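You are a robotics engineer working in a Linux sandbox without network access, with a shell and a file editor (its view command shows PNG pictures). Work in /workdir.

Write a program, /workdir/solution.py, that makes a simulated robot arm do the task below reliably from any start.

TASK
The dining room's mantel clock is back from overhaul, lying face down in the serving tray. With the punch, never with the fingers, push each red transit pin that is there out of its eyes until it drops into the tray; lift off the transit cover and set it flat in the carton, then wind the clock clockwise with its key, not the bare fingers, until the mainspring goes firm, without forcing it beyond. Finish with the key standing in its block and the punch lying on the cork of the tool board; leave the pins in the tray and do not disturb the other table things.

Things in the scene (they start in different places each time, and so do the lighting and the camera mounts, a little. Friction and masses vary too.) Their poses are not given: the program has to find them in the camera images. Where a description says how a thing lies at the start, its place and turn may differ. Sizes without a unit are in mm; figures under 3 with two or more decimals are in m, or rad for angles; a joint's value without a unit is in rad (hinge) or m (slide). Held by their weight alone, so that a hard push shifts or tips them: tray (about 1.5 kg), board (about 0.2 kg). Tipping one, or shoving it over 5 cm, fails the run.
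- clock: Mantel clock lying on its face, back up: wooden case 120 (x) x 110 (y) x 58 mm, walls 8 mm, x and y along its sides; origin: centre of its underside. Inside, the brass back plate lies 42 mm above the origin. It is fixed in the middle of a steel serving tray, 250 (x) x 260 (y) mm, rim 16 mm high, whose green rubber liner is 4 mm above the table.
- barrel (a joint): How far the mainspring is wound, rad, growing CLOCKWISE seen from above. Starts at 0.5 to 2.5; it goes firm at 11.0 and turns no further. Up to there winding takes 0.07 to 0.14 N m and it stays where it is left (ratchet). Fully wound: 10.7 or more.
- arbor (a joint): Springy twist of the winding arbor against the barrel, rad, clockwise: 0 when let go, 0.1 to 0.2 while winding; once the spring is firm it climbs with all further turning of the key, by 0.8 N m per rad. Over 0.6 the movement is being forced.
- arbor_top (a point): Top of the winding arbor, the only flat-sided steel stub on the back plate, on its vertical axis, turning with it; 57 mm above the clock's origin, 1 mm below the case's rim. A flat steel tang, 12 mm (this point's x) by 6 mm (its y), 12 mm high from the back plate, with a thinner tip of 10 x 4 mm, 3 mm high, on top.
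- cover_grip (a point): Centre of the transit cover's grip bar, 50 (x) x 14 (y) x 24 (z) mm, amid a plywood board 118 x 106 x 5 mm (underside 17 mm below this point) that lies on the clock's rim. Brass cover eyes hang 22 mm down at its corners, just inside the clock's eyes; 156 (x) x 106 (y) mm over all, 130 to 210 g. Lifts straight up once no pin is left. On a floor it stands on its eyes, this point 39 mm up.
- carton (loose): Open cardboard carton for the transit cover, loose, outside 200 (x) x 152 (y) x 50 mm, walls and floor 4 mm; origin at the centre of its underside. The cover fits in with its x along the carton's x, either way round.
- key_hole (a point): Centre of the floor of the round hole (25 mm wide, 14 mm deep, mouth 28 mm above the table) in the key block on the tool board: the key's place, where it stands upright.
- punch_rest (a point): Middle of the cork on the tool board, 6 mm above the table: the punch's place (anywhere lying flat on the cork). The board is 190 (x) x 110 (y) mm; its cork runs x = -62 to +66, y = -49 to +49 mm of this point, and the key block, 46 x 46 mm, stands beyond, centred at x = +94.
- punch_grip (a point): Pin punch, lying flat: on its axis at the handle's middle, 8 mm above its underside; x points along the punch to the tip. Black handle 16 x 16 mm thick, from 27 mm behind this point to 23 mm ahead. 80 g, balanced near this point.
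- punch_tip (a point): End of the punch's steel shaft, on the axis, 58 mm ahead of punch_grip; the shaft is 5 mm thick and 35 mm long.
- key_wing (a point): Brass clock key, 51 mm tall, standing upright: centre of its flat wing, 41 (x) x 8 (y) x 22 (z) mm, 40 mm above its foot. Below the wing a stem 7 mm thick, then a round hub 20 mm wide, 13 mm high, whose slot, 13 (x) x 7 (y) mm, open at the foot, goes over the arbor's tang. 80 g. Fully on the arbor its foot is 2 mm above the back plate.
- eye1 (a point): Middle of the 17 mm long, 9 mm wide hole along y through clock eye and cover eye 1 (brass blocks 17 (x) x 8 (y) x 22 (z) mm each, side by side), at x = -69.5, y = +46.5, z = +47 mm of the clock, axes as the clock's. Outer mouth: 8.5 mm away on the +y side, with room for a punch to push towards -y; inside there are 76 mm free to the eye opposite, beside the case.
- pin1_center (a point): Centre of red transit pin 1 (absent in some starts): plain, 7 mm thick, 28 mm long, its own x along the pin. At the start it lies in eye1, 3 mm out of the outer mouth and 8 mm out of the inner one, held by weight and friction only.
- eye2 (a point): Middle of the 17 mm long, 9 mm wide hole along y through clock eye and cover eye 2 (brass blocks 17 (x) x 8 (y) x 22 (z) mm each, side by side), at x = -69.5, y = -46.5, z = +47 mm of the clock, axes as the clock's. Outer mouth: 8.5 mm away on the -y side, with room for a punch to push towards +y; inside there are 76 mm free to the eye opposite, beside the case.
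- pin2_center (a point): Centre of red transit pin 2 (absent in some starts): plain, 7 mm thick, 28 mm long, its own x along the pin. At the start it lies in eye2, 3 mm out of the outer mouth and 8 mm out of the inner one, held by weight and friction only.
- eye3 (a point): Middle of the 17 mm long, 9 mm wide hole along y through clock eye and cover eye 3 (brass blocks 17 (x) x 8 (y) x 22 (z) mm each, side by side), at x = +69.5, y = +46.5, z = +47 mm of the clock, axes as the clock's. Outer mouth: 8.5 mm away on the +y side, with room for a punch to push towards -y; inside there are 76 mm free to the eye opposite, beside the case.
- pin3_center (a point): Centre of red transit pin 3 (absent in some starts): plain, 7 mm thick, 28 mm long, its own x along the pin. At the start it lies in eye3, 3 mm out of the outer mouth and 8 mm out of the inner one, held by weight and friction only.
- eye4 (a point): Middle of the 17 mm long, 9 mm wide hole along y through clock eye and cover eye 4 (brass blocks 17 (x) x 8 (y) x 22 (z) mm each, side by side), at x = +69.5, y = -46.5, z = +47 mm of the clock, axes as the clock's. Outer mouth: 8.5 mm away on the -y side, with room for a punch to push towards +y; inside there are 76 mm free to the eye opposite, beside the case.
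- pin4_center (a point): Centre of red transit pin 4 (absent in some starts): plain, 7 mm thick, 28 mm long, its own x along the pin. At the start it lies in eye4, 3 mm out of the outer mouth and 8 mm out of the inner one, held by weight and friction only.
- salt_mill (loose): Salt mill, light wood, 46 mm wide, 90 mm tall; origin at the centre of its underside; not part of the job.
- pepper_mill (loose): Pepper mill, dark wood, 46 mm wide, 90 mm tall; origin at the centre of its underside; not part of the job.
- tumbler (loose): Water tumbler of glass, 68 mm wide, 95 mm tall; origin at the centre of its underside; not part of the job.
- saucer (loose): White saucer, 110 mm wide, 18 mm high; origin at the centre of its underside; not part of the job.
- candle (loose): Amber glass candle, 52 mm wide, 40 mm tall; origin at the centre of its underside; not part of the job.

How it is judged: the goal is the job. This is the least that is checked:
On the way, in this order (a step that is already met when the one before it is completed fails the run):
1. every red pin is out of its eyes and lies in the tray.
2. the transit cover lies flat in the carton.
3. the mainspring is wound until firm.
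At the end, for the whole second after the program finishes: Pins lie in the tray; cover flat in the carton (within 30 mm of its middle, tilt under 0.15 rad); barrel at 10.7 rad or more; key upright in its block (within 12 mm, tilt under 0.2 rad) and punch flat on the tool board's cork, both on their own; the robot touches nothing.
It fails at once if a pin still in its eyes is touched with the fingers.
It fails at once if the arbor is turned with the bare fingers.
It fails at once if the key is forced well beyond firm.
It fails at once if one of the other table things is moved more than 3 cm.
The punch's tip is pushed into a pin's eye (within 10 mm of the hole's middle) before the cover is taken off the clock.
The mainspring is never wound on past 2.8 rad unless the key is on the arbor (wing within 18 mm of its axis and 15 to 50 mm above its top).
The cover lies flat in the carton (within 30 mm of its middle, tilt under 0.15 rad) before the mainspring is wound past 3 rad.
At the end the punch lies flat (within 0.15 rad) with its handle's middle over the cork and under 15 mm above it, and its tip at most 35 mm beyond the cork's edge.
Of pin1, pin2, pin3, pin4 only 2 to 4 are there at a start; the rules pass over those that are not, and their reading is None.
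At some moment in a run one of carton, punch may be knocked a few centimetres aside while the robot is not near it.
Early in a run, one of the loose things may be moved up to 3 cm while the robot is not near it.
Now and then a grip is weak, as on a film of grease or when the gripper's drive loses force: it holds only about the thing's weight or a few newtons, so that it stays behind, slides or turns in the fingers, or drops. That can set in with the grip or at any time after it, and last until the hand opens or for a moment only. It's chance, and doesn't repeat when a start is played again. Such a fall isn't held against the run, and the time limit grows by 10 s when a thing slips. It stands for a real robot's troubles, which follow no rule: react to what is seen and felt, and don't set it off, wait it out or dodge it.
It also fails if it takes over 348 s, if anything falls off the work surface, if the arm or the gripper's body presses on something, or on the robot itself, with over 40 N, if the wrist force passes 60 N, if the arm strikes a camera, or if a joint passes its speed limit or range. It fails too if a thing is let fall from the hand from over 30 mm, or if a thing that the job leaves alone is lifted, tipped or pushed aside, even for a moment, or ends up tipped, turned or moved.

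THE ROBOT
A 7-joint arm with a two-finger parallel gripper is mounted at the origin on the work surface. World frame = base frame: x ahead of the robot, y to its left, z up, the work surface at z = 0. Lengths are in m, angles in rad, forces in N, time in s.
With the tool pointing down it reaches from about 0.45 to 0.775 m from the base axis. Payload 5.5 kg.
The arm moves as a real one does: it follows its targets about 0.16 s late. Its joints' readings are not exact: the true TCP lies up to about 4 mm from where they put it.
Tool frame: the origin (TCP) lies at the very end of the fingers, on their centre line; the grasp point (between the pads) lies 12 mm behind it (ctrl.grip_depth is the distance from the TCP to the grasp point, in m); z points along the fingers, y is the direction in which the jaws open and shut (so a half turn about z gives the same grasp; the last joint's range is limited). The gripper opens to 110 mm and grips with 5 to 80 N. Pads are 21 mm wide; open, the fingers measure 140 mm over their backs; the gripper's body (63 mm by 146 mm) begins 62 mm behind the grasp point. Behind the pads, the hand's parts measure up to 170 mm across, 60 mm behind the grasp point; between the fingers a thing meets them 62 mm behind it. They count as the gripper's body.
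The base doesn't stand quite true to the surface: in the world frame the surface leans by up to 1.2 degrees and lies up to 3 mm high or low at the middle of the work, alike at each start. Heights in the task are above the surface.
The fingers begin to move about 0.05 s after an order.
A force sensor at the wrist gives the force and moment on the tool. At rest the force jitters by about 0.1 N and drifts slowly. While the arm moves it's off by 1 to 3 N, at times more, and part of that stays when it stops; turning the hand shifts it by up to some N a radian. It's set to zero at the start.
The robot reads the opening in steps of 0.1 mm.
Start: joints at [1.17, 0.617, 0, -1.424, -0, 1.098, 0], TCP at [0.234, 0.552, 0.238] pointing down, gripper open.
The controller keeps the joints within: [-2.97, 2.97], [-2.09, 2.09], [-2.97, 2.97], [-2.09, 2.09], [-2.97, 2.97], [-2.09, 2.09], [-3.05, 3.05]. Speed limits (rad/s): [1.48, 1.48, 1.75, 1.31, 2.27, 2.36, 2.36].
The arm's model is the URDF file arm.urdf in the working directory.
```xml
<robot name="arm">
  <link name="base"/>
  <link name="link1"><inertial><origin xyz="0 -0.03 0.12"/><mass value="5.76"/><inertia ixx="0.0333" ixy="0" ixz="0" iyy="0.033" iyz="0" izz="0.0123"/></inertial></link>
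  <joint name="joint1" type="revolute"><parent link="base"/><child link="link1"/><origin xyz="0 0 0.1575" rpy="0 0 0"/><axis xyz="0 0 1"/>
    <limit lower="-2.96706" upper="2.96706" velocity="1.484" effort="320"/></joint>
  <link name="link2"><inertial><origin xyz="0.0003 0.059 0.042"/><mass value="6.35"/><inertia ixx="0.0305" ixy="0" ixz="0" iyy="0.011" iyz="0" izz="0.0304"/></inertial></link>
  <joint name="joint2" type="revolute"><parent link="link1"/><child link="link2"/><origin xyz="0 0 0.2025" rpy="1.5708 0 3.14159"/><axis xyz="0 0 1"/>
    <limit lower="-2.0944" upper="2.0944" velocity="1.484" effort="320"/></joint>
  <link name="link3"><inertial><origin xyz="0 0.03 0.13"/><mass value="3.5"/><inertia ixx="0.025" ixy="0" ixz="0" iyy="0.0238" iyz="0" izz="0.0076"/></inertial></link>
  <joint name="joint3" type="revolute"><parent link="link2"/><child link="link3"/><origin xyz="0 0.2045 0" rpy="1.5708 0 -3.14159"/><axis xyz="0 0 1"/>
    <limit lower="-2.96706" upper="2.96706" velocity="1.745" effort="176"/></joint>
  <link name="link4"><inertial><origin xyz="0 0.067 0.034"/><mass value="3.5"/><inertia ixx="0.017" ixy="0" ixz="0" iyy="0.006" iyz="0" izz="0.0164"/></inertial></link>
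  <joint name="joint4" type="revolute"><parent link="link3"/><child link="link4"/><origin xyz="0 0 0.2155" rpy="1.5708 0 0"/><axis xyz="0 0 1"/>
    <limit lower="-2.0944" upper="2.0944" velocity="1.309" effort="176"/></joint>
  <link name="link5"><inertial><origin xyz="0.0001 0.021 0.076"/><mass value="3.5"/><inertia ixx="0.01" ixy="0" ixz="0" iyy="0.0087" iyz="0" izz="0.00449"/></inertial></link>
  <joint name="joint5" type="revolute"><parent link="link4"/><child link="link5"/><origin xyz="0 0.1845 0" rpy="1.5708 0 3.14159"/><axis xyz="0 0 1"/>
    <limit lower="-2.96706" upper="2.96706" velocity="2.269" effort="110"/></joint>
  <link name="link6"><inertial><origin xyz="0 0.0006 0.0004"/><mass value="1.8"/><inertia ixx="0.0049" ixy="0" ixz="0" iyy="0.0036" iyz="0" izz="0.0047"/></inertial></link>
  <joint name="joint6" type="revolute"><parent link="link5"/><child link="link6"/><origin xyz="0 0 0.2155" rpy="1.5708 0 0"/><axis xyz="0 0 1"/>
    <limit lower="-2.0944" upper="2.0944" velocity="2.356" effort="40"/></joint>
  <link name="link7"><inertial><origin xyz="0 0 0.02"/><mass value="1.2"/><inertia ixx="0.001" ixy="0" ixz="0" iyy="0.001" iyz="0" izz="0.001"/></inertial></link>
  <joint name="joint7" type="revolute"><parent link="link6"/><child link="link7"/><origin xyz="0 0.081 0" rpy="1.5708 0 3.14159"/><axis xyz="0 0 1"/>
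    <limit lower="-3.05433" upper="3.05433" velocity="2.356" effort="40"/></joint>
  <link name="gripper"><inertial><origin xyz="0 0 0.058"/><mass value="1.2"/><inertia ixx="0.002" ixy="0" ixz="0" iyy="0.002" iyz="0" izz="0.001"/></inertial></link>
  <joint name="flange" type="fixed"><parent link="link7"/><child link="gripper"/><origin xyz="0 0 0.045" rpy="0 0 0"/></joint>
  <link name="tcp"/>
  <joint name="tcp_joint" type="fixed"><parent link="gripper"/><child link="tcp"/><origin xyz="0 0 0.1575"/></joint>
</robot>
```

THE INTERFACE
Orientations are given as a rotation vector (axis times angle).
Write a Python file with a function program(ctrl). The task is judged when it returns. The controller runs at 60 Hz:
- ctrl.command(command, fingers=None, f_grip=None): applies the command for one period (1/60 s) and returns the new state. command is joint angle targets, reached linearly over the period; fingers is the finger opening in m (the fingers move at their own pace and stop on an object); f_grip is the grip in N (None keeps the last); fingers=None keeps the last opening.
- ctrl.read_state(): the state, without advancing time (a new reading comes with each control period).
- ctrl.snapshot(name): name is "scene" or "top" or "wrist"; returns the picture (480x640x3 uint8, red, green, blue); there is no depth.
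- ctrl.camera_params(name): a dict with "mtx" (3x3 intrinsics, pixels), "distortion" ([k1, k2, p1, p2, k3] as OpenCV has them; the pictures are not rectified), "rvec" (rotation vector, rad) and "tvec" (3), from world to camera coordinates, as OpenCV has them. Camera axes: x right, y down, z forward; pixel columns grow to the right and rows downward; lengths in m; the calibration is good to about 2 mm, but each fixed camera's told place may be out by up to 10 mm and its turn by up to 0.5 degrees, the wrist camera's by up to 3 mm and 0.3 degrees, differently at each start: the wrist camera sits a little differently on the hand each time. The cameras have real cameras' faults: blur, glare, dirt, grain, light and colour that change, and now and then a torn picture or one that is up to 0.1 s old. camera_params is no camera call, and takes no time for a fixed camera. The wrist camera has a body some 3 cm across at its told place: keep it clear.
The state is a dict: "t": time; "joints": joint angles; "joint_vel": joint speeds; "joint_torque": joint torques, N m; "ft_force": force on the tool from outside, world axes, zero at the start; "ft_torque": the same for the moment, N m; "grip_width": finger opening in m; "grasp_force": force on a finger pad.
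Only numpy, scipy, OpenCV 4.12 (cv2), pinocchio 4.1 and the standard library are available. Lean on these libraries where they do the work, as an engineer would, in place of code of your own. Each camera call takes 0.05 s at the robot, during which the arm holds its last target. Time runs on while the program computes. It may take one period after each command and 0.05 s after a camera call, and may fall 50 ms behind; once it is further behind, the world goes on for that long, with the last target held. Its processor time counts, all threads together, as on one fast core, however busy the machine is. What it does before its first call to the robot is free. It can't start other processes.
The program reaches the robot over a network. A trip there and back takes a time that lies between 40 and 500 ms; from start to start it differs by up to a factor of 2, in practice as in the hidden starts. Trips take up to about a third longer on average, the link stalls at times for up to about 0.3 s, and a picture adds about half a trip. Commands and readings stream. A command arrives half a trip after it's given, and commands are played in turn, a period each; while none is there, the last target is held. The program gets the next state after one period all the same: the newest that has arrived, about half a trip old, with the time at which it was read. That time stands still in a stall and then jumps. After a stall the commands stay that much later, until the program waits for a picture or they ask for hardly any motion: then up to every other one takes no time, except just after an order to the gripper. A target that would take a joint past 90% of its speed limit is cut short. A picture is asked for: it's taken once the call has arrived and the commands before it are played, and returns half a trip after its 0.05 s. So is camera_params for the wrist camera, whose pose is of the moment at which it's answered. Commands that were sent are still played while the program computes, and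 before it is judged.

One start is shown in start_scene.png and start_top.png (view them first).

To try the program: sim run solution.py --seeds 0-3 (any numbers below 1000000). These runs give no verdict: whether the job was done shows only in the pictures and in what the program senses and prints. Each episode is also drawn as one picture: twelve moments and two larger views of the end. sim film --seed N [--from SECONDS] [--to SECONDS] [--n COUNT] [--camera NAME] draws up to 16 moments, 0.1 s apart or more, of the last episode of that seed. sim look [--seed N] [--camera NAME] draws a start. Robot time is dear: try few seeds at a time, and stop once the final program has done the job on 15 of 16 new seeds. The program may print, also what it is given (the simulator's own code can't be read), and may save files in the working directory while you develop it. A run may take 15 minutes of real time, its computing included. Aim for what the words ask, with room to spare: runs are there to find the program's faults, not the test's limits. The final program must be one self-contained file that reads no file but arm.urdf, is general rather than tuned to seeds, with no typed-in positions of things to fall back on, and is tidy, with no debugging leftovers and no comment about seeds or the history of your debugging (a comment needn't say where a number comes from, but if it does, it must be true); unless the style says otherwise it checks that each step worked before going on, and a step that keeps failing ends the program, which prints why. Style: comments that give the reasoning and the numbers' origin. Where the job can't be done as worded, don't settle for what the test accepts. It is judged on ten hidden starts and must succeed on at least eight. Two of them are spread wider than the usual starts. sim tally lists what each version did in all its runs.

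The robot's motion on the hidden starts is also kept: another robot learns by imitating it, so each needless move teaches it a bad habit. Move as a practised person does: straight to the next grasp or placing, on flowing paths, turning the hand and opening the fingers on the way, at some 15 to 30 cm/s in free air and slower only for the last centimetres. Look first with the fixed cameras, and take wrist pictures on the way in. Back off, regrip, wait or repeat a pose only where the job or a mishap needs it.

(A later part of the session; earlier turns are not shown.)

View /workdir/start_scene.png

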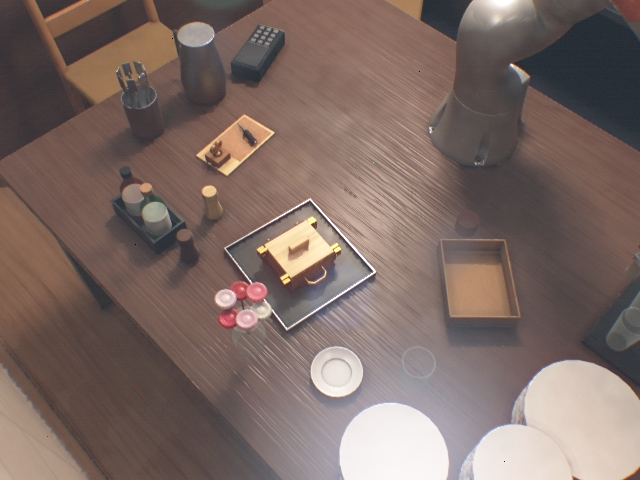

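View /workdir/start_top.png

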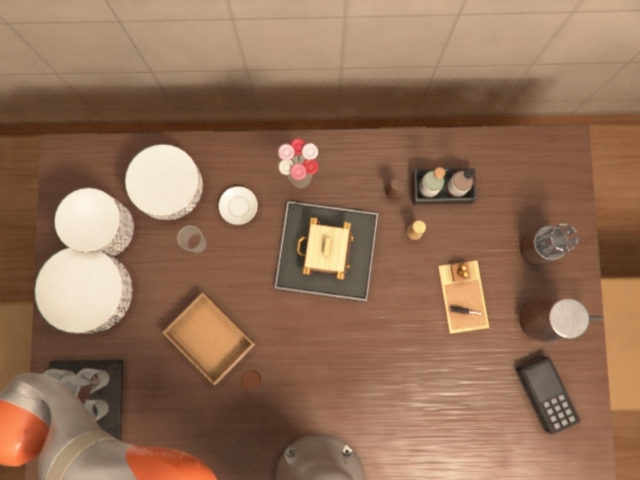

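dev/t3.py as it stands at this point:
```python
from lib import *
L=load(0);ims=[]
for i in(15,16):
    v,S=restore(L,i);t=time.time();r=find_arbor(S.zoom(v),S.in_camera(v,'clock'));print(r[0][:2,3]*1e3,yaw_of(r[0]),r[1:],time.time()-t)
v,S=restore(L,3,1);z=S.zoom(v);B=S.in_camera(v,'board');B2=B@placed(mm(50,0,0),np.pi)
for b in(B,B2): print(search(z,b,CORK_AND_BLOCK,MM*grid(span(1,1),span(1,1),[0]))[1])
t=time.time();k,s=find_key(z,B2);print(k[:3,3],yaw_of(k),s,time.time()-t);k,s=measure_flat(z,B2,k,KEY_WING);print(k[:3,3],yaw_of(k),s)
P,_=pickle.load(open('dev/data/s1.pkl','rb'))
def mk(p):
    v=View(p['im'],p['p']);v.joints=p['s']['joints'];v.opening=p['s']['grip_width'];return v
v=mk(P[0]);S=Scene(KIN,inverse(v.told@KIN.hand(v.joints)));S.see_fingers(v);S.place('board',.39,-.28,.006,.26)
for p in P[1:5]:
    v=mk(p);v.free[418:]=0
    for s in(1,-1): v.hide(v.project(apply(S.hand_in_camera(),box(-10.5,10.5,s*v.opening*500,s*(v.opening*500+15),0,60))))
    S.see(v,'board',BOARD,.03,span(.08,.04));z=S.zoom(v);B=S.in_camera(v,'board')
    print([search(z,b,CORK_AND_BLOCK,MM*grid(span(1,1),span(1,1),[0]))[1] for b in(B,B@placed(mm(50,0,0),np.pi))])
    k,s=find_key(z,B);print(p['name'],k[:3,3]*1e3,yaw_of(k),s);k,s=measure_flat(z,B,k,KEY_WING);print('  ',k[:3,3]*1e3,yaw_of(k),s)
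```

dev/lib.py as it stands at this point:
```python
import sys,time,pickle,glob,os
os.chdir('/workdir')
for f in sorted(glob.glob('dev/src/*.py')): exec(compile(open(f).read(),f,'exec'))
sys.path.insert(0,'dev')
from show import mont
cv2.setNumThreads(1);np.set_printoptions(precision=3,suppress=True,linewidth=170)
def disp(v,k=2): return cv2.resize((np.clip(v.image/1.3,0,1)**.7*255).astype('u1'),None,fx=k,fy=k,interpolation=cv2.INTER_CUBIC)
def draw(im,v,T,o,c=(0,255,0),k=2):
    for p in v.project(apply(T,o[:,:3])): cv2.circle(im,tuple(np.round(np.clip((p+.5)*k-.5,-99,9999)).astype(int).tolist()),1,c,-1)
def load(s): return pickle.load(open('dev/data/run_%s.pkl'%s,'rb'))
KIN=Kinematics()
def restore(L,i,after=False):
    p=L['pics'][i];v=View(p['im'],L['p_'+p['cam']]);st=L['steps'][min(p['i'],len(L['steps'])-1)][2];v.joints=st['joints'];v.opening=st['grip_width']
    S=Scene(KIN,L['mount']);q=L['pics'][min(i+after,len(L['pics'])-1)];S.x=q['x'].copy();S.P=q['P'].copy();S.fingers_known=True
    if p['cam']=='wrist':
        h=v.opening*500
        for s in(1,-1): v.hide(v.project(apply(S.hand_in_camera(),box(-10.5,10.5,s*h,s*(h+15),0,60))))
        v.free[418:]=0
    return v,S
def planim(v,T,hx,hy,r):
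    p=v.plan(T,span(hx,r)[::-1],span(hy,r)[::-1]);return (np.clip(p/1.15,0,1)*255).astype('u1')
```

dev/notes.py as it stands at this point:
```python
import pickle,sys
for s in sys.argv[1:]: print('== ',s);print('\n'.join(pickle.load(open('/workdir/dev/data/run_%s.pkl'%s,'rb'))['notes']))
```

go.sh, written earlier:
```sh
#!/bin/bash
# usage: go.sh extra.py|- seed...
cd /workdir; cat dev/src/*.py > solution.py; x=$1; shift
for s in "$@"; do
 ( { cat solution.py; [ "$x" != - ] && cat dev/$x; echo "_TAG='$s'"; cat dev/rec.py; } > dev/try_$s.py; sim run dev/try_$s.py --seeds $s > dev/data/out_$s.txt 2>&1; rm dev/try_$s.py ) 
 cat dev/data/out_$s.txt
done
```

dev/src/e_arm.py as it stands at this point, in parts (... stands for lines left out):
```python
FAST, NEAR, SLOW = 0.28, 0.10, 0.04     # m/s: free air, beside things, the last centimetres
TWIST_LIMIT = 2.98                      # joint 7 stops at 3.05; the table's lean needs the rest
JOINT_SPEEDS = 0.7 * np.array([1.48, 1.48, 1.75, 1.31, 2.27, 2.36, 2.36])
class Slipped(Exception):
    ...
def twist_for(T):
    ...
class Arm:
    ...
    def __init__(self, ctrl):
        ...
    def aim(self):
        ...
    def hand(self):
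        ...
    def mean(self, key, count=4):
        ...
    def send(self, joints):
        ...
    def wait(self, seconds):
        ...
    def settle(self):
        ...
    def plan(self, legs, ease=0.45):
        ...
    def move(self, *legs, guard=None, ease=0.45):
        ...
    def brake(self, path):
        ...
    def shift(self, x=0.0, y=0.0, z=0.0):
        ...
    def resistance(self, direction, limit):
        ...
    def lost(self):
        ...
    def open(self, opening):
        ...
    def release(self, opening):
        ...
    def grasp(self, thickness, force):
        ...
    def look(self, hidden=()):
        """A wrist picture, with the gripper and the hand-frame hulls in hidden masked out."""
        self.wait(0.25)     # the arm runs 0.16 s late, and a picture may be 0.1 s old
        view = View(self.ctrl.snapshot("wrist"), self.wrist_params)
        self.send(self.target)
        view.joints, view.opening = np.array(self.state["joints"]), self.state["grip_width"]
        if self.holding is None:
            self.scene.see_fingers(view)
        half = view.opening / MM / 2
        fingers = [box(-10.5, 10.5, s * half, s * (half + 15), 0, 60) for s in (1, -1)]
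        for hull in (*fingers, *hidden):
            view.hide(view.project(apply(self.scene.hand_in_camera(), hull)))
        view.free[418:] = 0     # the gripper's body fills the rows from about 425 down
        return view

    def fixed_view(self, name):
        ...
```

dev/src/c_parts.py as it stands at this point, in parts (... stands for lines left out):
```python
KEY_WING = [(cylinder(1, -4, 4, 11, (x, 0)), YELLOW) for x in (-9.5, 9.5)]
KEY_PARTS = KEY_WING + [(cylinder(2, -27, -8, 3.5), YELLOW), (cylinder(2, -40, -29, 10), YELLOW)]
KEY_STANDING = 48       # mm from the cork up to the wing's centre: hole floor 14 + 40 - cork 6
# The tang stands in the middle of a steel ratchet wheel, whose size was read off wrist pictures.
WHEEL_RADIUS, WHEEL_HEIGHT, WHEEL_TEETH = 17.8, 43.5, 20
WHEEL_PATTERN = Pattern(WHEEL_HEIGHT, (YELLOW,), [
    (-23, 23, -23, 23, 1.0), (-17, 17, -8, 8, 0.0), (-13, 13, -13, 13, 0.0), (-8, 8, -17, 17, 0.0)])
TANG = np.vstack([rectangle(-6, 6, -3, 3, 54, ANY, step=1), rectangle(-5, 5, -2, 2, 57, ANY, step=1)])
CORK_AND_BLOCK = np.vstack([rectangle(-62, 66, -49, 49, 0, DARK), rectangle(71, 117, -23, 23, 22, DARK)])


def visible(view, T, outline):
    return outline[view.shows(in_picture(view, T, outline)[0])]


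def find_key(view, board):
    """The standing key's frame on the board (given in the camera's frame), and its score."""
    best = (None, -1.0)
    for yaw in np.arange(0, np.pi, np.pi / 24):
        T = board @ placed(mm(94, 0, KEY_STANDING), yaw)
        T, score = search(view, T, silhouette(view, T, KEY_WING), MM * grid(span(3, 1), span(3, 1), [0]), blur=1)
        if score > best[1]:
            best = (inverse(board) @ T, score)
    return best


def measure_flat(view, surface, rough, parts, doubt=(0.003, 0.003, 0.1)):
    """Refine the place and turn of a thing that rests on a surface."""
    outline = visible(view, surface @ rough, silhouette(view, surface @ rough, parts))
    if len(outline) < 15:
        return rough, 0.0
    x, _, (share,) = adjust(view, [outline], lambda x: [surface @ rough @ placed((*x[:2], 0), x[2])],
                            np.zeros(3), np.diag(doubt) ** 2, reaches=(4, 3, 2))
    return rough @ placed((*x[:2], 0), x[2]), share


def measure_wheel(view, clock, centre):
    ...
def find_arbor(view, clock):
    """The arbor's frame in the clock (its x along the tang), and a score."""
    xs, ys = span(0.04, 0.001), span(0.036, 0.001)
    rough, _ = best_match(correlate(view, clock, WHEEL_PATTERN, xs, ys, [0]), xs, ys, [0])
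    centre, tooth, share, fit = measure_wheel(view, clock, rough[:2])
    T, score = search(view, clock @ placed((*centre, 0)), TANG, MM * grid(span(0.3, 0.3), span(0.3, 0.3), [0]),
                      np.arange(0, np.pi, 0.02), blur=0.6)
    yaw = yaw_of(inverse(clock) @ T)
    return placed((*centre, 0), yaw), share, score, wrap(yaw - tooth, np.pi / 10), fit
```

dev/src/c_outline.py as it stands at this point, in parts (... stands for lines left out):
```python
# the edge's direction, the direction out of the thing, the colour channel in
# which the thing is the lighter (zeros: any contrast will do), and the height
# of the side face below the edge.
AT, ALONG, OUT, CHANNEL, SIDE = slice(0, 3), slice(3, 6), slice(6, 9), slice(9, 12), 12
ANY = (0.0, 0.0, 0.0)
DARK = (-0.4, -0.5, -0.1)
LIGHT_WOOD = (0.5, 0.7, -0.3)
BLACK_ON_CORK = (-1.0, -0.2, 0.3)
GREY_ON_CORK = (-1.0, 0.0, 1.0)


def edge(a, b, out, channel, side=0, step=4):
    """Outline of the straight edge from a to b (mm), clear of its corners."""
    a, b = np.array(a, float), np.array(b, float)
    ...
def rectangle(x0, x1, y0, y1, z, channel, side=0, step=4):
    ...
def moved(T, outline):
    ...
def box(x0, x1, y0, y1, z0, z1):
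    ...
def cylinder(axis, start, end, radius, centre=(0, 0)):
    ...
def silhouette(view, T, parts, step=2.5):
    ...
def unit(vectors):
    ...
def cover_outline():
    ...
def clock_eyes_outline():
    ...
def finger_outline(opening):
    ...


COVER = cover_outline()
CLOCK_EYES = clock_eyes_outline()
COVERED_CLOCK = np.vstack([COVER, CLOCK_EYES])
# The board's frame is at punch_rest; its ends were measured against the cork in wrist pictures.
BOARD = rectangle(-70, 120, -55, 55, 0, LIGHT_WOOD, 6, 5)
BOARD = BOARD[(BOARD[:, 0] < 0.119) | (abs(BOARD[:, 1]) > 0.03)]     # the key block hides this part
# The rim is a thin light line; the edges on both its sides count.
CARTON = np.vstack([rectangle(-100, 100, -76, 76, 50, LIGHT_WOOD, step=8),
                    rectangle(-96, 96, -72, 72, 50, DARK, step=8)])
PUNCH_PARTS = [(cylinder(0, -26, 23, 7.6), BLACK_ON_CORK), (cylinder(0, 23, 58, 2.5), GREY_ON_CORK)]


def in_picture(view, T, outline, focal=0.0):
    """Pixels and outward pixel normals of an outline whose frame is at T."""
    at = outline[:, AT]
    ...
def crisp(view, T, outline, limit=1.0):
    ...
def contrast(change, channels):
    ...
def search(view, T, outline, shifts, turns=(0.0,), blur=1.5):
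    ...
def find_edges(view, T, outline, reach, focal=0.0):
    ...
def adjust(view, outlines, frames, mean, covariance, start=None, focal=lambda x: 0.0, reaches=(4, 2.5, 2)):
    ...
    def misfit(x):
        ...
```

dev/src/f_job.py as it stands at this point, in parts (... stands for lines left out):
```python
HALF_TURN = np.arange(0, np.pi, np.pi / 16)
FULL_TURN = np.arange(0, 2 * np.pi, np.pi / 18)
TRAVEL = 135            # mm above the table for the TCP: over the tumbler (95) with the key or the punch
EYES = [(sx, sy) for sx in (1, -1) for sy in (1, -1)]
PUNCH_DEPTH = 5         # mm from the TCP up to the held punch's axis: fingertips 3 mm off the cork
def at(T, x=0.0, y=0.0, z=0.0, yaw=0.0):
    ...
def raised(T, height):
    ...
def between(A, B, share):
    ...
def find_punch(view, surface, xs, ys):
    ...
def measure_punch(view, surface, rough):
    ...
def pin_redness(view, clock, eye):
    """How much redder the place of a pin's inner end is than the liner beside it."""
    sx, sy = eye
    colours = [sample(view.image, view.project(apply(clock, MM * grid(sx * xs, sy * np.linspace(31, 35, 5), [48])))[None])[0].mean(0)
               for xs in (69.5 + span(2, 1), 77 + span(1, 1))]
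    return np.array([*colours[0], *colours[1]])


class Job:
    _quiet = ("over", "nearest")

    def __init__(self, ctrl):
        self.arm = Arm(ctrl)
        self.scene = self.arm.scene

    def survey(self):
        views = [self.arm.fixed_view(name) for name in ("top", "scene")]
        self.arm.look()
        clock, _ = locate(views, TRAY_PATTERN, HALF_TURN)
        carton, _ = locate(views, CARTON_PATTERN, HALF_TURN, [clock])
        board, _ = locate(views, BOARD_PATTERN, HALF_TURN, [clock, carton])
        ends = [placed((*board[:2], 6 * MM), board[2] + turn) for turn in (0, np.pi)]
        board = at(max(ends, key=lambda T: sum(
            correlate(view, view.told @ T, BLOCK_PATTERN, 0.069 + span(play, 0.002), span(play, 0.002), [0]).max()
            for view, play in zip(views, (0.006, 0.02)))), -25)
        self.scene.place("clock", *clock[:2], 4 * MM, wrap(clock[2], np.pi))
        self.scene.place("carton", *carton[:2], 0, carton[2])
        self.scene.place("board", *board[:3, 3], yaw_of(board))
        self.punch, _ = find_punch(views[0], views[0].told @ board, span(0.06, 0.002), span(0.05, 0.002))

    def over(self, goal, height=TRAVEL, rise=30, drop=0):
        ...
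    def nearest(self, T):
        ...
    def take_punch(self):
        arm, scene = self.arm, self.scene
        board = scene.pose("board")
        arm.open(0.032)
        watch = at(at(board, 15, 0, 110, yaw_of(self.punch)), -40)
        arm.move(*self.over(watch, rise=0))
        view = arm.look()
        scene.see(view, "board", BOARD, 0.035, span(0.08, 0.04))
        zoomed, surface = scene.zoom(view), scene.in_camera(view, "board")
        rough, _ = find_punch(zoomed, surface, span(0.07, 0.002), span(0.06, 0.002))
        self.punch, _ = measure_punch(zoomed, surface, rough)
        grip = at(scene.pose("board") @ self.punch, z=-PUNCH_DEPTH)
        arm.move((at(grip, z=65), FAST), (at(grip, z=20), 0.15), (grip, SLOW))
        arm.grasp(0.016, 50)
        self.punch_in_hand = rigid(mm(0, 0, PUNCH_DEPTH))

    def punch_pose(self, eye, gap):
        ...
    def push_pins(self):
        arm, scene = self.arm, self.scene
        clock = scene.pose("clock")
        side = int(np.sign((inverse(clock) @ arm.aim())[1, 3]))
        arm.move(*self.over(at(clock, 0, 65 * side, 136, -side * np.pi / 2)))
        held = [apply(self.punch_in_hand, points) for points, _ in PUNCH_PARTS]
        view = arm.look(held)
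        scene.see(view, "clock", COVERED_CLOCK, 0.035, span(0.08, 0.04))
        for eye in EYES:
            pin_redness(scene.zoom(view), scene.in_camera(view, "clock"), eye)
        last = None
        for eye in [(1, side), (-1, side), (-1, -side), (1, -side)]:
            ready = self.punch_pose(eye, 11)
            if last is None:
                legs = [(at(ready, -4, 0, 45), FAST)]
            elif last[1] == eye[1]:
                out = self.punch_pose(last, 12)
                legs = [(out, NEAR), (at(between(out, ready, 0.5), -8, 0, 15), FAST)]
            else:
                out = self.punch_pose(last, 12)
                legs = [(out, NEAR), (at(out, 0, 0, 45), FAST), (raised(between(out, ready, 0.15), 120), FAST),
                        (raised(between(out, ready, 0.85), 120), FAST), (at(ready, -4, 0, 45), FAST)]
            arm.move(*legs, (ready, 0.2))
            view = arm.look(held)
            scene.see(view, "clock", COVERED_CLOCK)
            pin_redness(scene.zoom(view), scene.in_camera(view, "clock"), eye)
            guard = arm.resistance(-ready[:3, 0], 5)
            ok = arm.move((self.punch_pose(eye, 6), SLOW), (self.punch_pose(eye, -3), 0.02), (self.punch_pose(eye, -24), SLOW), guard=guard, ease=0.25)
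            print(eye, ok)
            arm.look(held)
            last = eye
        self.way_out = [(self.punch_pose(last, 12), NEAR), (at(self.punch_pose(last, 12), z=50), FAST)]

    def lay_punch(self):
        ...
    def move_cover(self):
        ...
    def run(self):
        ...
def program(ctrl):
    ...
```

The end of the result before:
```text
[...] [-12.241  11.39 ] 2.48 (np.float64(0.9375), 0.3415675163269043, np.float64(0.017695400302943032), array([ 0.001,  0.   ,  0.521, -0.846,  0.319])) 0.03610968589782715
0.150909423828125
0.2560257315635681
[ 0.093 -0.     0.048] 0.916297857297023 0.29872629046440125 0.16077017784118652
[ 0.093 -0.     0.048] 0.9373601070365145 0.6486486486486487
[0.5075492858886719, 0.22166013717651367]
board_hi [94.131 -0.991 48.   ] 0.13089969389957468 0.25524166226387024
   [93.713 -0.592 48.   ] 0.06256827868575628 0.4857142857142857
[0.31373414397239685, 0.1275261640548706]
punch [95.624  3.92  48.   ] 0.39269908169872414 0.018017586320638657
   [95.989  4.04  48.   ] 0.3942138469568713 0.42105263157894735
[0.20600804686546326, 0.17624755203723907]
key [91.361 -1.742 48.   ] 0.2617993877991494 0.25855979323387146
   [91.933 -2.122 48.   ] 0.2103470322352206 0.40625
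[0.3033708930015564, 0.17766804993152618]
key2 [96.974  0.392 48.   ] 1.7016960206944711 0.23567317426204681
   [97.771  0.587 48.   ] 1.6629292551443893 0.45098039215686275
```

```bash
cd /workdir/dev; cat >> t3.py <<'E'
ims=[]
def show(v,z,B,k):
    c=z.project(apply(B,mm(94,0,35)[None]))[0].astype(int);f=lambda a:cv2.resize(a[max(0,c[1]-60):max(0,c[1]-60)+120,c[0]-60:c[0]+60],(480,480),interpolation=cv2.INTER_CUBIC)
    I=cv2.GaussianBlur(v.image,(0,0),.8);g=lambda a:np.repeat((np.clip(a,0,1)*255).astype('u1')[...,None],3,2)
    im=disp(v,4);draw(im,z,B@k,silhouette(z,B@k,KEY_WING),k=4)
    ims.extend([im[max(0,c[1]-60)*4:max(0,c[1]-60)*4+480,c[0]*4-240:c[0]*4+240],f(g(I@YELLOW/(I@BRIGHT+.1)*1.5)),f(g((I@[-.45,1,-.55])/(I@BRIGHT+.1)*4+.4))])
for p in (P[1],P[3],P[4]):
    v=mk(p);S.see(v,'board',BOARD,.03,span(.08,.04));z=S.zoom(v);B=S.in_camera(v,'board');show(v,z,B,placed(mm(94,0,48),.06))
v,S=restore(L,3,1);z=S.zoom(v);show(v,z,B2,placed(mm(94,0,48),.93))
mont(ims,3)
for i in(13,15,16):
    v,S=restore(L,i);o=np.vstack([CLOCK_EYES,rectangle(-60,60,-55,55,58,LIGHT_WOOD,0)]) if i>13 else COVERED_CLOCK;a=S.x[16:20].copy();print(S.see(v,'clock',o),(S.x[16:20]-a)*1e3, (v.joints-L['pics'][i]['st']['joints'])*1e3,(v.joints-L['steps'][L['pics'][i]['i']][0])*1e3)
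E
python3 t3.py | tail -3
```

View /workdir/dev/m.png

```text
0.9022556390977443 [ 0.05  -0.297 -0.027  2.27 ] [ 0.088  0.03   0.033 -0.004 -0.033 -0.016 -0.039] [-0.058  0.012  0.022 -0.032 -0.038 -0.037  0.174]
0.7647058823529411 [ 0.016 -0.804 -1.396 -0.828] [0. 0. 0. 0. 0. 0. 0.] [ 0.185 -0.141  0.046  0.078 -0.008  0.295  0.122]
0.743421052631579 [-0.575  0.16  -1.261  1.103] [ 0.034  0.014 -0.055  0.063 -0.047 -0.    -0.081] [ 0.066 -0.058 -0.013 -0.015 -0.052 -0.013  0.337]
```

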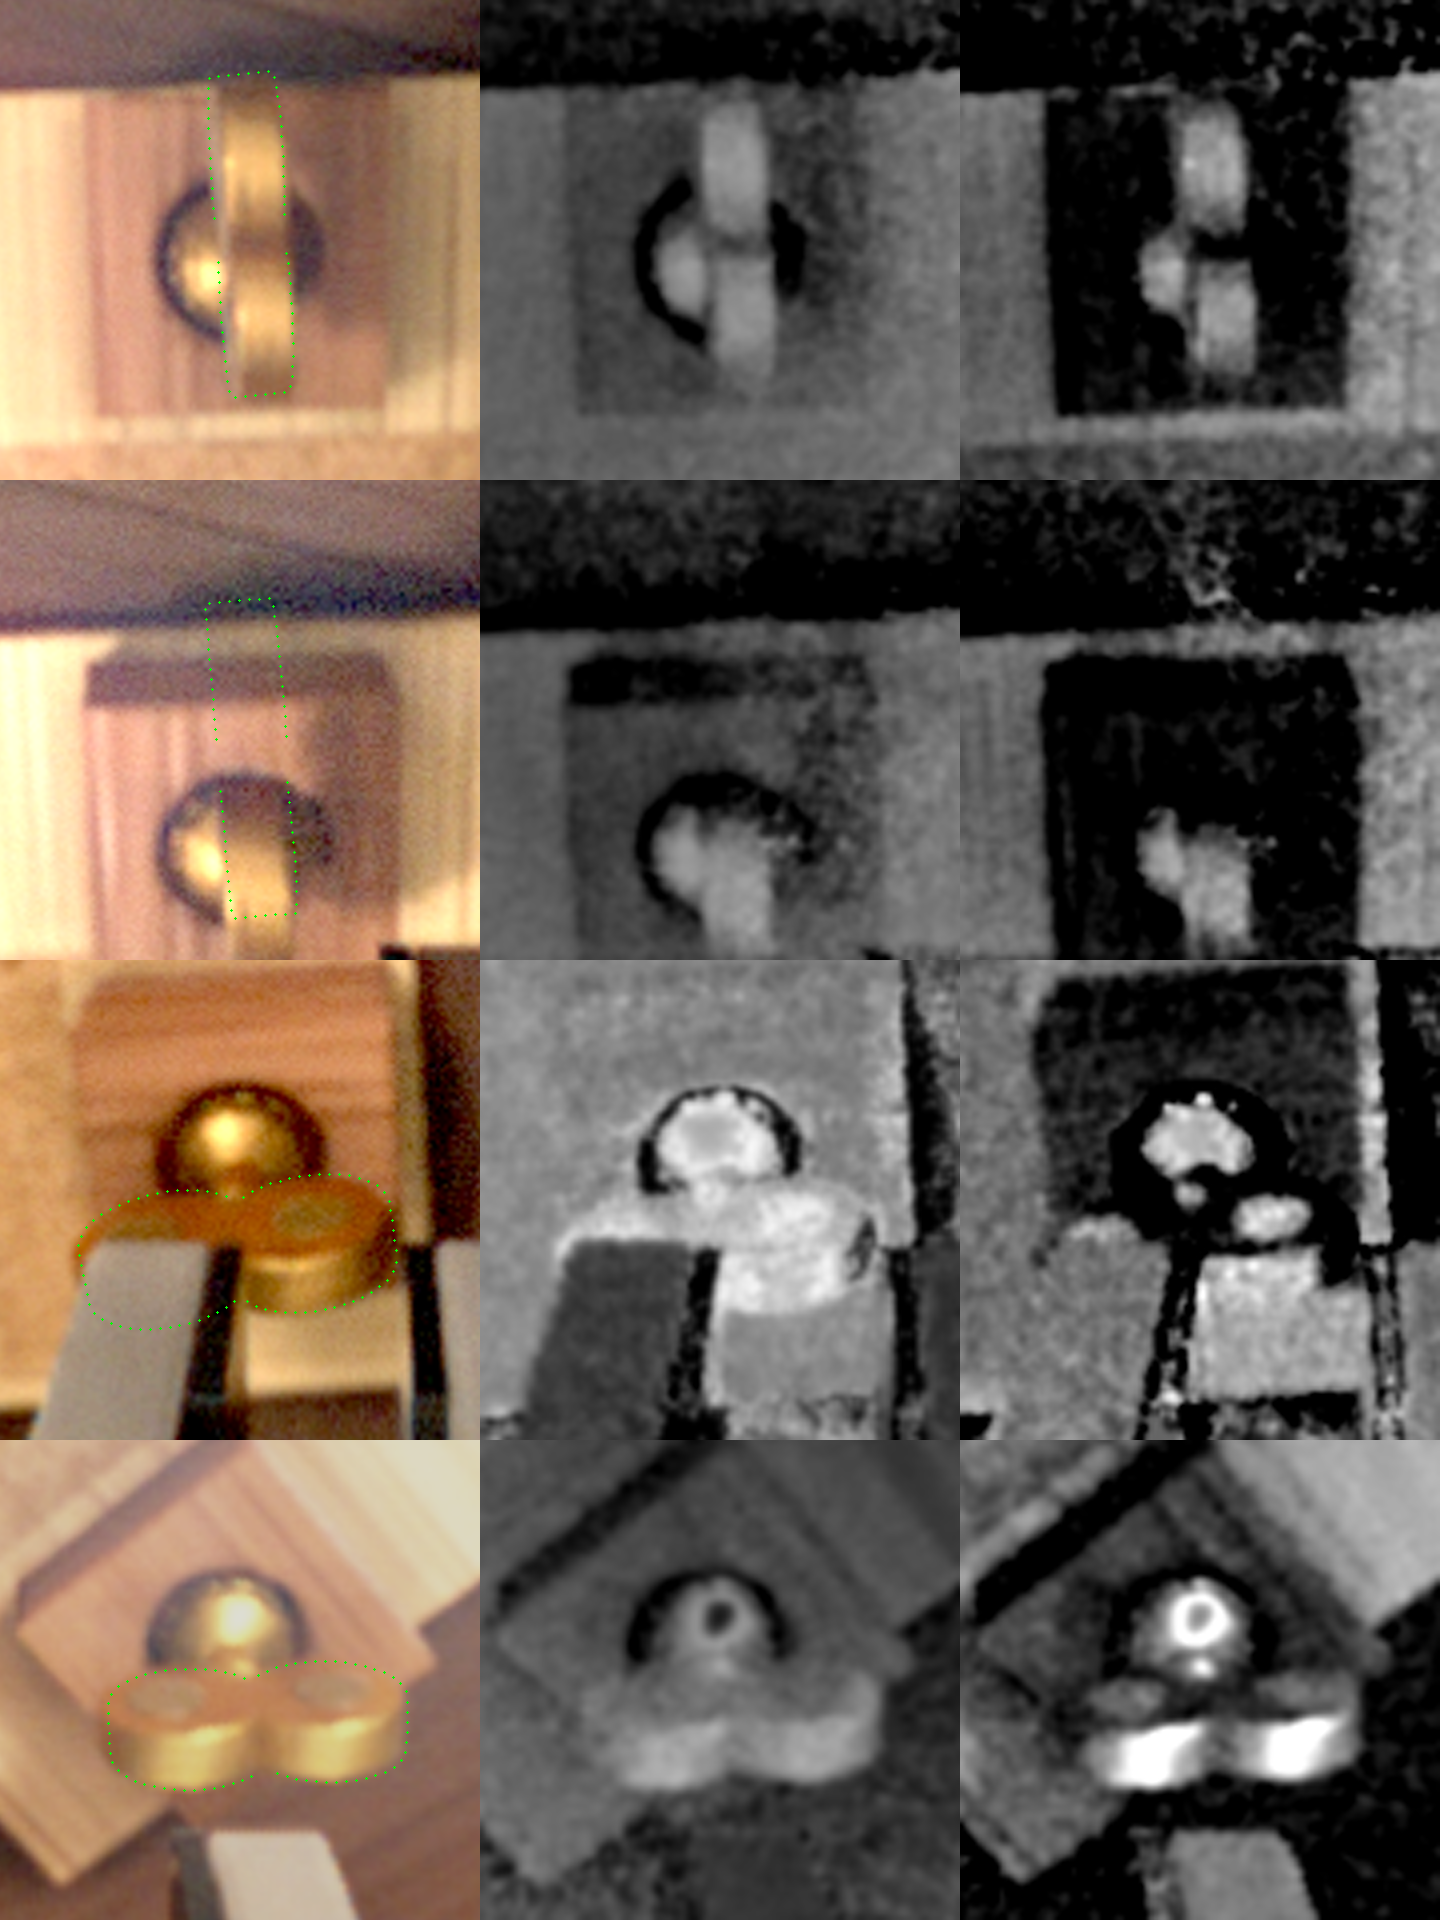

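```bash
cd /workdir/dev; cat > t4.py <<'E'
from lib import *
L=load(0)
for i in(14,15,16,7):
    p=L['pics'][i];k=p['i'];H=KIN.hand(L['steps'][k][0])@L['mount'];print(i,p['st']['t'])
    for j in list(range(k-14,k+3,2)):
        q,_,s=L['steps'][j];print('  ',round(s['t'],3),((KIN.hand(q)@L['mount'])[:3,3]-H[:3,3])*1e3,((KIN.hand(s['joints'])@L['mount'])[:3,3]-H[:3,3])*1e3)
for i in range(3,18): print(i,L['pics'][i]['x'][:20]*1e3)
E
python3 t4.py
```

```text
14 40.7583
   40.342 [0. 0. 0.] [  8.369 -13.136  -0.34 ]
   40.375 [0. 0. 0.] [ 5.876 -9.144 -0.255]
   40.408 [0. 0. 0.] [ 3.966 -6.194 -0.228]
   40.442 [0. 0. 0.] [ 2.61  -4.093 -0.223]
   40.475 [0. 0. 0.] [ 1.672 -2.586 -0.124]
   40.508 [0. 0. 0.] [ 1.029 -1.619 -0.109]
   40.542 [0. 0. 0.] [ 0.653 -1.074 -0.113]
   40.767 [0. 0. 0.] [ 0.008 -0.05  -0.102]
   41.025 [ 0.005 -0.003 -0.024] [ 0.004 -0.028 -0.04 ]
15 45.725
   45.258 [0. 0. 0.] [-0.496 26.59  18.288]
   45.308 [0. 0. 0.] [ 0.038 17.382 14.126]
   45.342 [0. 0. 0.] [ 0.19  12.633 11.29 ]
   45.35 [0. 0. 0.] [ 0.221 11.588 10.548]
   45.408 [0. 0. 0.] [0.206 6.041 6.178]
   45.442 [0. 0. 0.] [0.178 4.023 4.291]
   45.475 [0. 0. 0.] [0.073 2.586 2.842]
   45.725 [0. 0. 0.] [-0.012  0.131  0.091]
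   45.775 [ 0.007  0.005 -0.002] [-0.01   0.063  0.068]
16 47.6833
   47.242 [0. 0. 0.] [4.832 0.703 1.276]
   47.275 [0. 0. 0.] [3.471 0.501 0.881]
   47.308 [0. 0. 0.] [2.458 0.322 0.64 ]
   47.333 [0. 0. 0.] [1.837 0.252 0.441]
   47.375 [0. 0. 0.] [1.101 0.144 0.228]
   47.4 [0. 0. 0.] [0.835 0.077 0.138]
   47.442 [0. 0. 0.] [0.51  0.026 0.121]
   47.692 [0. 0. 0.] [0.021 0.019 0.027]
   47.733 [ 0.01  -0.013  0.018] [-0.001  0.037  0.005]
7 15.9917
   15.55 [0. 0. 0.] [ 9.695 -4.387  1.898]
   15.583 [0. 0. 0.] [ 6.817 -3.08   1.332]
   15.617 [0. 0. 0.] [ 4.684 -2.104  0.908]
   15.65 [0. 0. 0.] [ 3.112 -1.352  0.609]
   15.667 [0. 0. 0.] [ 2.51  -1.122  0.473]
   15.717 [0. 0. 0.] [ 1.325 -0.558  0.262]
   15.75 [0. 0. 0.] [ 0.859 -0.373  0.167]
   16.0 [0. 0. 0.] [-0.002  0.021 -0.021]
   16.042 [0.006 0.018 0.001] [-0.006  0.002 -0.044]
3 [   0.       0.       0.       0.       0.       0.       0.       1.356    1.171   -1.643    0.934    0.556    3.452    0.647    0.       0.     591.      81.
    4.    -352.699]
4 [   0.005   -0.153   -0.111    0.15    -0.123   -0.148    0.001    1.454    1.573   -1.69     0.19     2.342    2.479    0.212    7.469    2.937  591.      81.
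    4.    -352.699]
5 [   0.001   -0.144   -0.252    0.24    -0.269   -0.339    0.       1.265    1.61    -1.808    1.186    2.598    2.504   -1.424    7.116    8.078  584.215   80.907
    8.184 -331.912]
6 [  -0.009    0.127   -0.583   -0.938   -0.095    0.818    1.451    1.504    1.425   -2.184   -1.222    1.595    3.065   -2.331    3.86    10.224  582.606   80.053
    7.827 -333.502]
7 [  -0.009    0.127   -0.583   -0.938   -0.095    0.818    1.451    1.504    1.425   -2.184   -1.222    1.595    3.065   -2.331    3.86    10.224  582.606   80.053
    7.827 -333.502]
8 [  -0.017    0.37    -1.819   -0.572    1.646    0.689    2.745    1.418    1.356   -2.275   -0.855    1.356    3.607   -3.294    3.366   11.406  582.981   80.058
    8.111 -336.04 ]
9 [  -0.017    0.37    -1.819   -0.572    1.646    0.689    2.745    1.418    1.356   -2.275   -0.855    1.356    3.607   -3.294    3.366   11.406  582.981   80.058
    8.111 -336.04 ]
10 [   0.01    -0.747   -2.535    1.421    1.801   -0.155    3.293    1.399    1.24    -2.366   -1.109    0.728    3.871   -3.235    4.07     8.329  585.05    79.113
    9.138 -339.542]
11 [   0.01    -0.747   -2.535    1.421    1.801   -0.155    3.293    1.399    1.24    -2.366   -1.109    0.728    3.871   -3.235    4.07     8.329  585.05    79.113
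    9.138 -339.542]
12 [   0.011   -0.436   -2.823    1.551    1.914   -0.149    3.406    1.347    1.248   -2.442   -0.928    0.799    3.923   -3.942    4.591    7.574  585.304   78.84
    9.202 -339.441]
13 [   0.011   -0.436   -2.823    1.551    1.914   -0.149    3.406    1.347    1.248   -2.442   -0.928    0.799    3.923   -3.942    4.591    7.574  585.304   78.84
    9.202 -339.441]
14 [   0.012   -1.237   -4.831    0.905    1.465    1.241    4.362    1.166    1.451   -2.221    0.6      2.522    4.6     -3.595    8.164    7.161  585.421   78.508
    9.285 -337.158]
15 [   0.014   -0.835   -4.81     0.897    1.515    1.118    4.352    1.171    1.452   -2.209    0.584    2.531    4.598   -3.415    8.265    7.263  585.321   78.527
    9.027 -337.167]
16 [   0.018   -0.954   -4.9      0.918    1.536    1.129    4.29     1.207    1.464   -2.194    0.459    2.664    4.643   -3.657    8.159    7.111  585.393   78.458
    9.149 -337.182]
17 [   0.021   -1.022   -5.021    0.887    1.486    1.094    4.174    1.24     1.41    -2.195    0.299    2.422    4.666   -3.789    8.075    7.17   585.422   78.37
    9.194 -337.204]
```

```bash
cd /workdir/dev; python3 - <<'E'
import re
def sub(f,a,b):
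    s=open(f).read(); assert a in s,(f,a); open(f,'w').write(s.replace(a,b))
sub('src/e_arm.py',"self.wait(0.25)     # the arm runs","self.wait(0.4)      # the arm runs")
s=open('src/c_parts.py').read()
a=s.index('def find_key');b=s.index('def measure_flat')
s=s[:a]+'''def find_key(view, board):
    """The standing key's frame on the board (given in the camera's frame), and its score."""
    xs, ys, yaws = 0.094 + span(0.002, 0.001), span(0.002, 0.001), np.arange(0, np.pi, np.pi / 60)
    (x, y, yaw), score = best_match(correlate(view, board, WING_PATTERN, xs, ys, yaws), xs, ys, yaws)
    return placed(mm(94, 0, KEY_STANDING), yaw), score, x, y


'''+s[b:]
a=s.index('    T, score = search(view, clock @ placed((*centre');
s=s[:a]+'''    yaws = tooth + np.arange(40) * np.pi / 40
    steps = span(0.0045, 0.0003)
    scores = [np.sum(np.diff(view.plan(clock @ placed((*centre, 55.5 * MM), yaw), steps, steps).mean(0) @ BRIGHT) ** 2) for yaw in yaws]
    k = int(np.argmax(scores[::4])) * 4
    return placed((*centre, 0), yaws[k]), share, str((np.array(scores) / max(scores) * 9.9).astype(int)).replace(" ", ""), k, fit

'''
s=s.replace("CORK_AND_BLOCK = np","""# From the side brass mirrors the wood around it; only the tops of the lobes are reliably yellow.
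WING_PATTERN = Pattern(57, ((-0.45, 1.0, -0.55), YELLOW), [(-19, 19, -11, 11, 0.0), (-17, 17, -4, 4, 1.0)])
CORK_AND_BLOCK = np""")
open('src/c_parts.py','w').write(s)
sub('src/c_outline.py',"""BOARD = BOARD[(BOARD[:, 0] < 0.119) | (abs(BOARD[:, 1]) > 0.03)]     # the key block hides this part
""","""BOARD = BOARD[(BOARD[:, 0] < 0.119) | (abs(BOARD[:, 1]) > 0.03)]     # the key block hides this part
CORK = rectangle(-62, 66, -49, 49, 0, RED_BROWN, step=8)
BLOCK = rectangle(71, 117, -23, 23, 22, RED_BROWN, 22)
""")
sub('src/c_outline.py',"BLACK_ON_CORK =","RED_BROWN = (0.2, -1.0, 0.0)      # cork and the key block against the pale board\nBLACK_ON_CORK =")
sub('src/c_parts.py',"CORK_AND_BLOCK = np.vstack([rectangle(-62, 66, -49, 49, 0, DARK), rectangle(71, 117, -23, 23, 22, DARK)])\n","")
sub('src/f_job.py','''        board = at(max(ends, key=lambda T: sum(
            correlate(view, view.told @ T, BLOCK_PATTERN, 0.069 + span(play, 0.002), span(play, 0.002), [0]).max()
            for view, play in zip(views, (0.006, 0.02)))), -25)
''','''        top = views[0]
        board = max((at(T, -25) for T in ends), key=lambda T:
                    correlate(top, top.told @ T, BLOCK_PATTERN, 0.094 + span(0.006, 0.002), span(0.006, 0.002), [0]).max()
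                    + 2 * find_punch(top, top.told @ T, span(0.04, 0.002), span(0.046, 0.002))[1])
''')
sub('src/f_job.py','''        rough, _ = find_punch(zoomed''','''        self.key = find_key(zoomed, surface)[0]
        rough, _ = find_punch(zoomed''')
sub('src/f_job.py','legs = [(out, NEAR), (at(out, 0, 0, 45), FAST)','legs = [(at(out, -12), NEAR), (at(out, -12, 0, 45), FAST)')
sub('src/f_job.py','legs = [(out, NEAR), (at(between','legs = [(at(out, -12), NEAR), (at(between')
sub('src/f_job.py','[(self.punch_pose(last, 12), NEAR), (at(self.punch_pose(last, 12), z=50), FAST)]','[(self.punch_pose(last, 24), NEAR), (at(self.punch_pose(last, 24), z=50), FAST)]')
sub('src/f_job.py','_quiet = ("over", "nearest")','_quiet = ("over", "nearest", "punch_pose")')
E
cat > x1.py <<'E'

_run=Job.run
def run(self):
    _run(self); arm,scene=self.arm,self.scene;c=scene.pose('clock');arm.look()
    kg=self.nearest(at(scene.pose('board')@self.key,z=-11))
    y=yaw_of(between(arm.aim(),kg,.5))-yaw_of(c)
    arm.move(*self.over(at(at(c,0,0,100,y),-80),rise=60)); v=arm.look()
    arbor=find_arbor(scene.zoom(v),scene.in_camera(v,'clock'))[0]
    arm.move(*self.over(at(kg,-60,0,70),rise=0)); v=arm.look()
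    scene.see(v,'board',np.vstack([BOARD,CORK,BLOCK]),.006)
    self.key=find_key(scene.zoom(v),scene.in_camera(v,'board'))[0]
    kg=self.nearest(at(scene.pose('board')@self.key,z=-11))
    arm.move((at(kg,z=45),FAST),(at(kg,z=15),NEAR),(kg,SLOW));arm.grasp(.008,40)
    seat=lambda a,h:min([at(scene.pose('clock')@a,z=h+29,yaw=t) for t in(0,np.pi)],key=lambda T:twist_for(T)+9*(twist_for(T)<-2.9))
    arm.move(*self.over(at(seat(arbor,80),-70),150,rise=30));v=arm.look([apply(rigid(mm(0,0,11)),p) for p,_ in KEY_PARTS])
    arbor=find_arbor(scene.zoom(v),scene.in_camera(v,'clock'))[0]
    arm.move((seat(arbor,70),NEAR),(seat(arbor,59),SLOW));arm.look()
    up=seat(arbor,0)[:3,2]
    ok=arm.move((seat(arbor,52),.005),(seat(arbor,46),.01),guard=arm.resistance(up,4),ease=.2);print('in',ok,_now(),(inverse(scene.pose('clock'))@arm.hand())[2,3]*1e3-29)
    if not ok:
        arm.wait(.5);arm.move((seat(arbor,55),.01));arm.wait(.5)
    base=arm.aim();o=[]
    for ax in(0,1):
      for sg in(1,-1):
        d=np.zeros(3);d[ax]=sg*3;g=arm.resistance(-sg*base[:3,ax],2.5)
        arm.move((at(base,*d),.002),guard=g,ease=.1);o.append((inverse(base)@arm.hand())[ax,3]*1e3);arm.wait(.3);arm.move((base,.01),ease=.1);arm.wait(.5)
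    print('walls',np.round(o,2),_now())
    if ok:
        for k in range(30*5):
            arm.send(arm.target+np.r_[[0]*6,1.2/60*min(1,k/15)])
        arm.wait(.7);arm.release(.054);arm.wait(.5);arm.look()
Job.run=run
E
./go.sh x1.py 1 2; python3 notes.py 1 2 | grep -v fingers
```

```text
seed 1: ran (80.41 s, 1.29 s of it while the program computed)
  peaks (forces smoothed over 0.04 s; joint_speed as a share of its limit): {'wrist_N': 8.74, 'joint_speed': 0.7}
  printed:
    (1, -1) True
    (-1, -1) True
    (-1, 1) True
    (1, 1) True
    in True 65.7 46.20457885544566
    walls [ 1.28 -2.55  0.93 -0.12] 74.2833
seed 1 drawn, picture: /workdir/pics/film_19_1.png
1 run
seed 2: ran (80.75 s, 1.72 s of it while the program computed)
  peaks (forces smoothed over 0.04 s; joint_speed as a share of its limit): {'wrist_N': 8.09, 'joint_speed': 0.7}
  printed:
    (1, -1) True
    (-1, -1) True
    (-1, 1) True
    (1, 1) True
    in True 66.7833 46.23885818842321
    walls [ 0.48 -2.5   0.92 -0.16] 74.7
seed 2 drawn, picture: /workdir/pics/film_20_2.png
1 run
==  1
   1.4 find_punch  -> (T[12.  0.  8.] yaw 2.269, 0.839)
   1.4 find_punch  -> (T[38.  0.  8.] yaw -0.873, 0.839)
   1.4 find_punch  -> (T[12.  0.  8.] yaw 2.269, 0.839)
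   1.4 survey  -> None
   6.8 see board 0.035 -> 1.000
   6.8 find_key  -> (T[94.  0. 48.] yaw 0.314, 0.330, 0.094, -0.001)
   6.8 find_punch  -> (T[12.  0.  8.] yaw 2.269, 0.792)
   6.8 measure_punch  -> (T[12.5  1.5  8. ] yaw 2.350, 0.857)
   8.8 grasp 0.016 50 -> True
   8.8 take_punch  -> None
  13.1 see clock 0.035 -> 1.000
  13.1 pin_redness (1, 1) -> [0.1659 0.     0.     0.0498 0.0009 0.    ]
  13.1 pin_redness (1, -1) -> [0.3937 0.0135 0.0058 0.1009 0.0082 0.0033]
  13.1 pin_redness (-1, 1) -> [0.2963 0.     0.     0.2786 0.0976 0.0523]
  13.1 pin_redness (-1, -1) -> [0.4706 0.0189 0.0093 0.2012 0.0964 0.0421]
  15.0 see clock -> 1.000
  15.0 pin_redness (1, -1) -> [0.4637 0.0859 0.0705 0.0191 0.0101 0.0029]
  19.6 see clock -> 0.932
  19.6 pin_redness (-1, -1) -> [0.5171 0.132  0.1304 0.2006 0.1586 0.1333]
  26.3 see clock -> 1.000
  26.3 pin_redness (-1, 1) -> [0.3537 0.0531 0.0771 0.1707 0.1848 0.1546]
  31.0 see clock -> 1.000
  31.0 pin_redness (1, 1) -> [0.1944 0.0101 0.0113 0.0065 0.0087 0.0054]
  33.4 push_pins  -> None
  38.9 lay_punch  -> None
  42.4 see clock -> 1.000
  42.4 pin_redness (1, 1) -> [0.0953 0.0011 0.     0.0237 0.0038 0.0001]
  42.4 pin_redness (1, -1) -> [0. 0. 0. 0. 0. 0.]
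  42.4 pin_redness (-1, 1) -> [0.5568 0.2485 0.2032 0.5067 0.2592 0.2074]
  42.4 pin_redness (-1, -1) -> [0.3445 0.115  0.0705 0.2698 0.1281 0.0936]
  43.9 grasp 0.014 40 -> True
  47.5 see carton 0.050 -> 0.955
  49.7 move_cover  -> None
  53.5 measure_wheel  -> ([-0.012   0.0118], 0.093, 0.950, [-1.500e-03 -6.000e-04 -2.653e-01  8.684e-01  4.743e-01])
  53.5 find_arbor  -> (T[-12.   11.8   0. ] yaw 1.350, 0.950, [0011111223445679998764322111000000000
000], 16, [-1.500e-03 -6.000e-04 -2.653e-01  8.684e-01  4.743e-01])
  56.2 see board 0.006 -> 0.857
  56.2 find_key  -> (T[94.  0. 48.] yaw 0.052, 0.636, 0.095, 0.000)
  58.2 grasp 0.008 40 -> True
  61.1 measure_wheel  -> ([-0.0122  0.0119], 0.092, 0.944, [-7.000e-04  5.000e-04 -2.310e-01  8.586e-01  4.775e-01])
  61.1 find_arbor  -> (T[-12.2  11.9   0. ] yaw 1.348, 0.944, [0011122334567789999876543221100000000
000], 16, [-7.000e-04  5.000e-04 -2.310e-01  8.586e-01  4.775e-01])
  79.0 run  -> None
==  2
   1.3 find_punch  -> (T[40. 10.  8.] yaw -1.571, 0.499)
   1.3 find_punch  -> (T[ 0. -8.  8.] yaw 2.269, 0.818)
   1.3 find_punch  -> (T[ 0. -8.  8.] yaw 2.269, 0.818)
   1.3 survey  -> None
   7.8 see board 0.035 -> 1.000
   7.8 find_key  -> (T[94.  0. 48.] yaw 0.209, 0.661, 0.093, -0.001)
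   7.8 find_punch  -> (T[-2. -6.  8.] yaw 2.269, 0.808)
   7.8 measure_punch  -> (T[-2.4 -5.9  8. ] yaw 2.300, 0.398)
  10.0 grasp 0.016 50 -> True
  10.0 take_punch  -> None
  13.4 see clock 0.035 -> 0.993
  13.4 pin_redness (1, 1) -> [0.2971 0.277  0.3511 0.2811 0.309  0.3414]
  13.4 pin_redness (1, -1) -> [0.5251 0.1838 0.212  0.2038 0.2117 0.2115]
  13.4 pin_redness (-1, 1) -> [ 0.0999 -0.0156  0.0142  0.0988  0.0908  0.0689]
  13.4 pin_redness (-1, -1) -> [0.4736 0.0673 0.0646 0.128  0.1158 0.0885]
  15.1 see clock -> 1.000
  15.1 pin_redness (1, -1) -> [0.6947 0.2842 0.3242 0.2208 0.2343 0.2453]
  19.7 see clock -> 1.000
  19.7 pin_redness (-1, -1) -> [0.706  0.302  0.3475 0.2409 0.2561 0.2698]
  26.2 see clock -> 1.000
  26.2 pin_redness (-1, 1) -> [0.323  0.0149 0.0419 0.0117 0.0313 0.0505]
  31.1 see clock -> 1.000
  31.1 pin_redness (1, 1) -> [0.3059 0.0276 0.0436 0.0327 0.0426 0.0509]
  33.4 push_pins  -> None
  39.1 lay_punch  -> None
  42.8 see clock -> 1.000
  42.8 pin_redness (1, 1) -> [0.205  0.2025 0.2324 0.2039 0.2126 0.2406]
  42.8 pin_redness (1, -1) -> [0.1574 0.1322 0.1008 0.1601 0.1468 0.1114]
  42.8 pin_redness (-1, 1) -> [0.1314 0.1046 0.0737 0.1294 0.1064 0.0743]
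  42.8 pin_redness (-1, -1) -> [0.0894 0.0726 0.0508 0.0838 0.0749 0.0506]
  44.5 grasp 0.014 40 -> True
  48.0 see carton 0.050 -> 1.000
  50.2 move_cover  -> None
  54.0 measure_wheel  -> ([-0.0118  0.0117], -0.135, 0.887, [-0.0219  0.0154 -0.7221 -0.3348  0.5457])
  54.0 find_arbor  -> (T[-11.8  11.7   0. ] yaw 1.435, 0.887, [3334455432111112346898753211101123333
333], 20, [-0.0219  0.0154 -0.7221 -0.3348  0.5457])
  56.9 see board 0.006 -> 0.762
  56.9 find_key  -> (T[94.  0. 48.] yaw 0.314, 0.486, 0.094, 0.001)
  58.8 grasp 0.008 40 -> True
  62.2 measure_wheel  -> ([-0.0117  0.012 ], -0.137, 0.925, [-0.0131 -0.0102 -0.6973 -0.3013  0.5019])
  62.2 find_arbor  -> (T[-11.7  12.    0. ] yaw 1.434, 0.925, [5444433332222222236899753212223444455
555], 20, [-0.0131 -0.0102 -0.6973 -0.3013  0.5019])
  79.3 run  -> None
```

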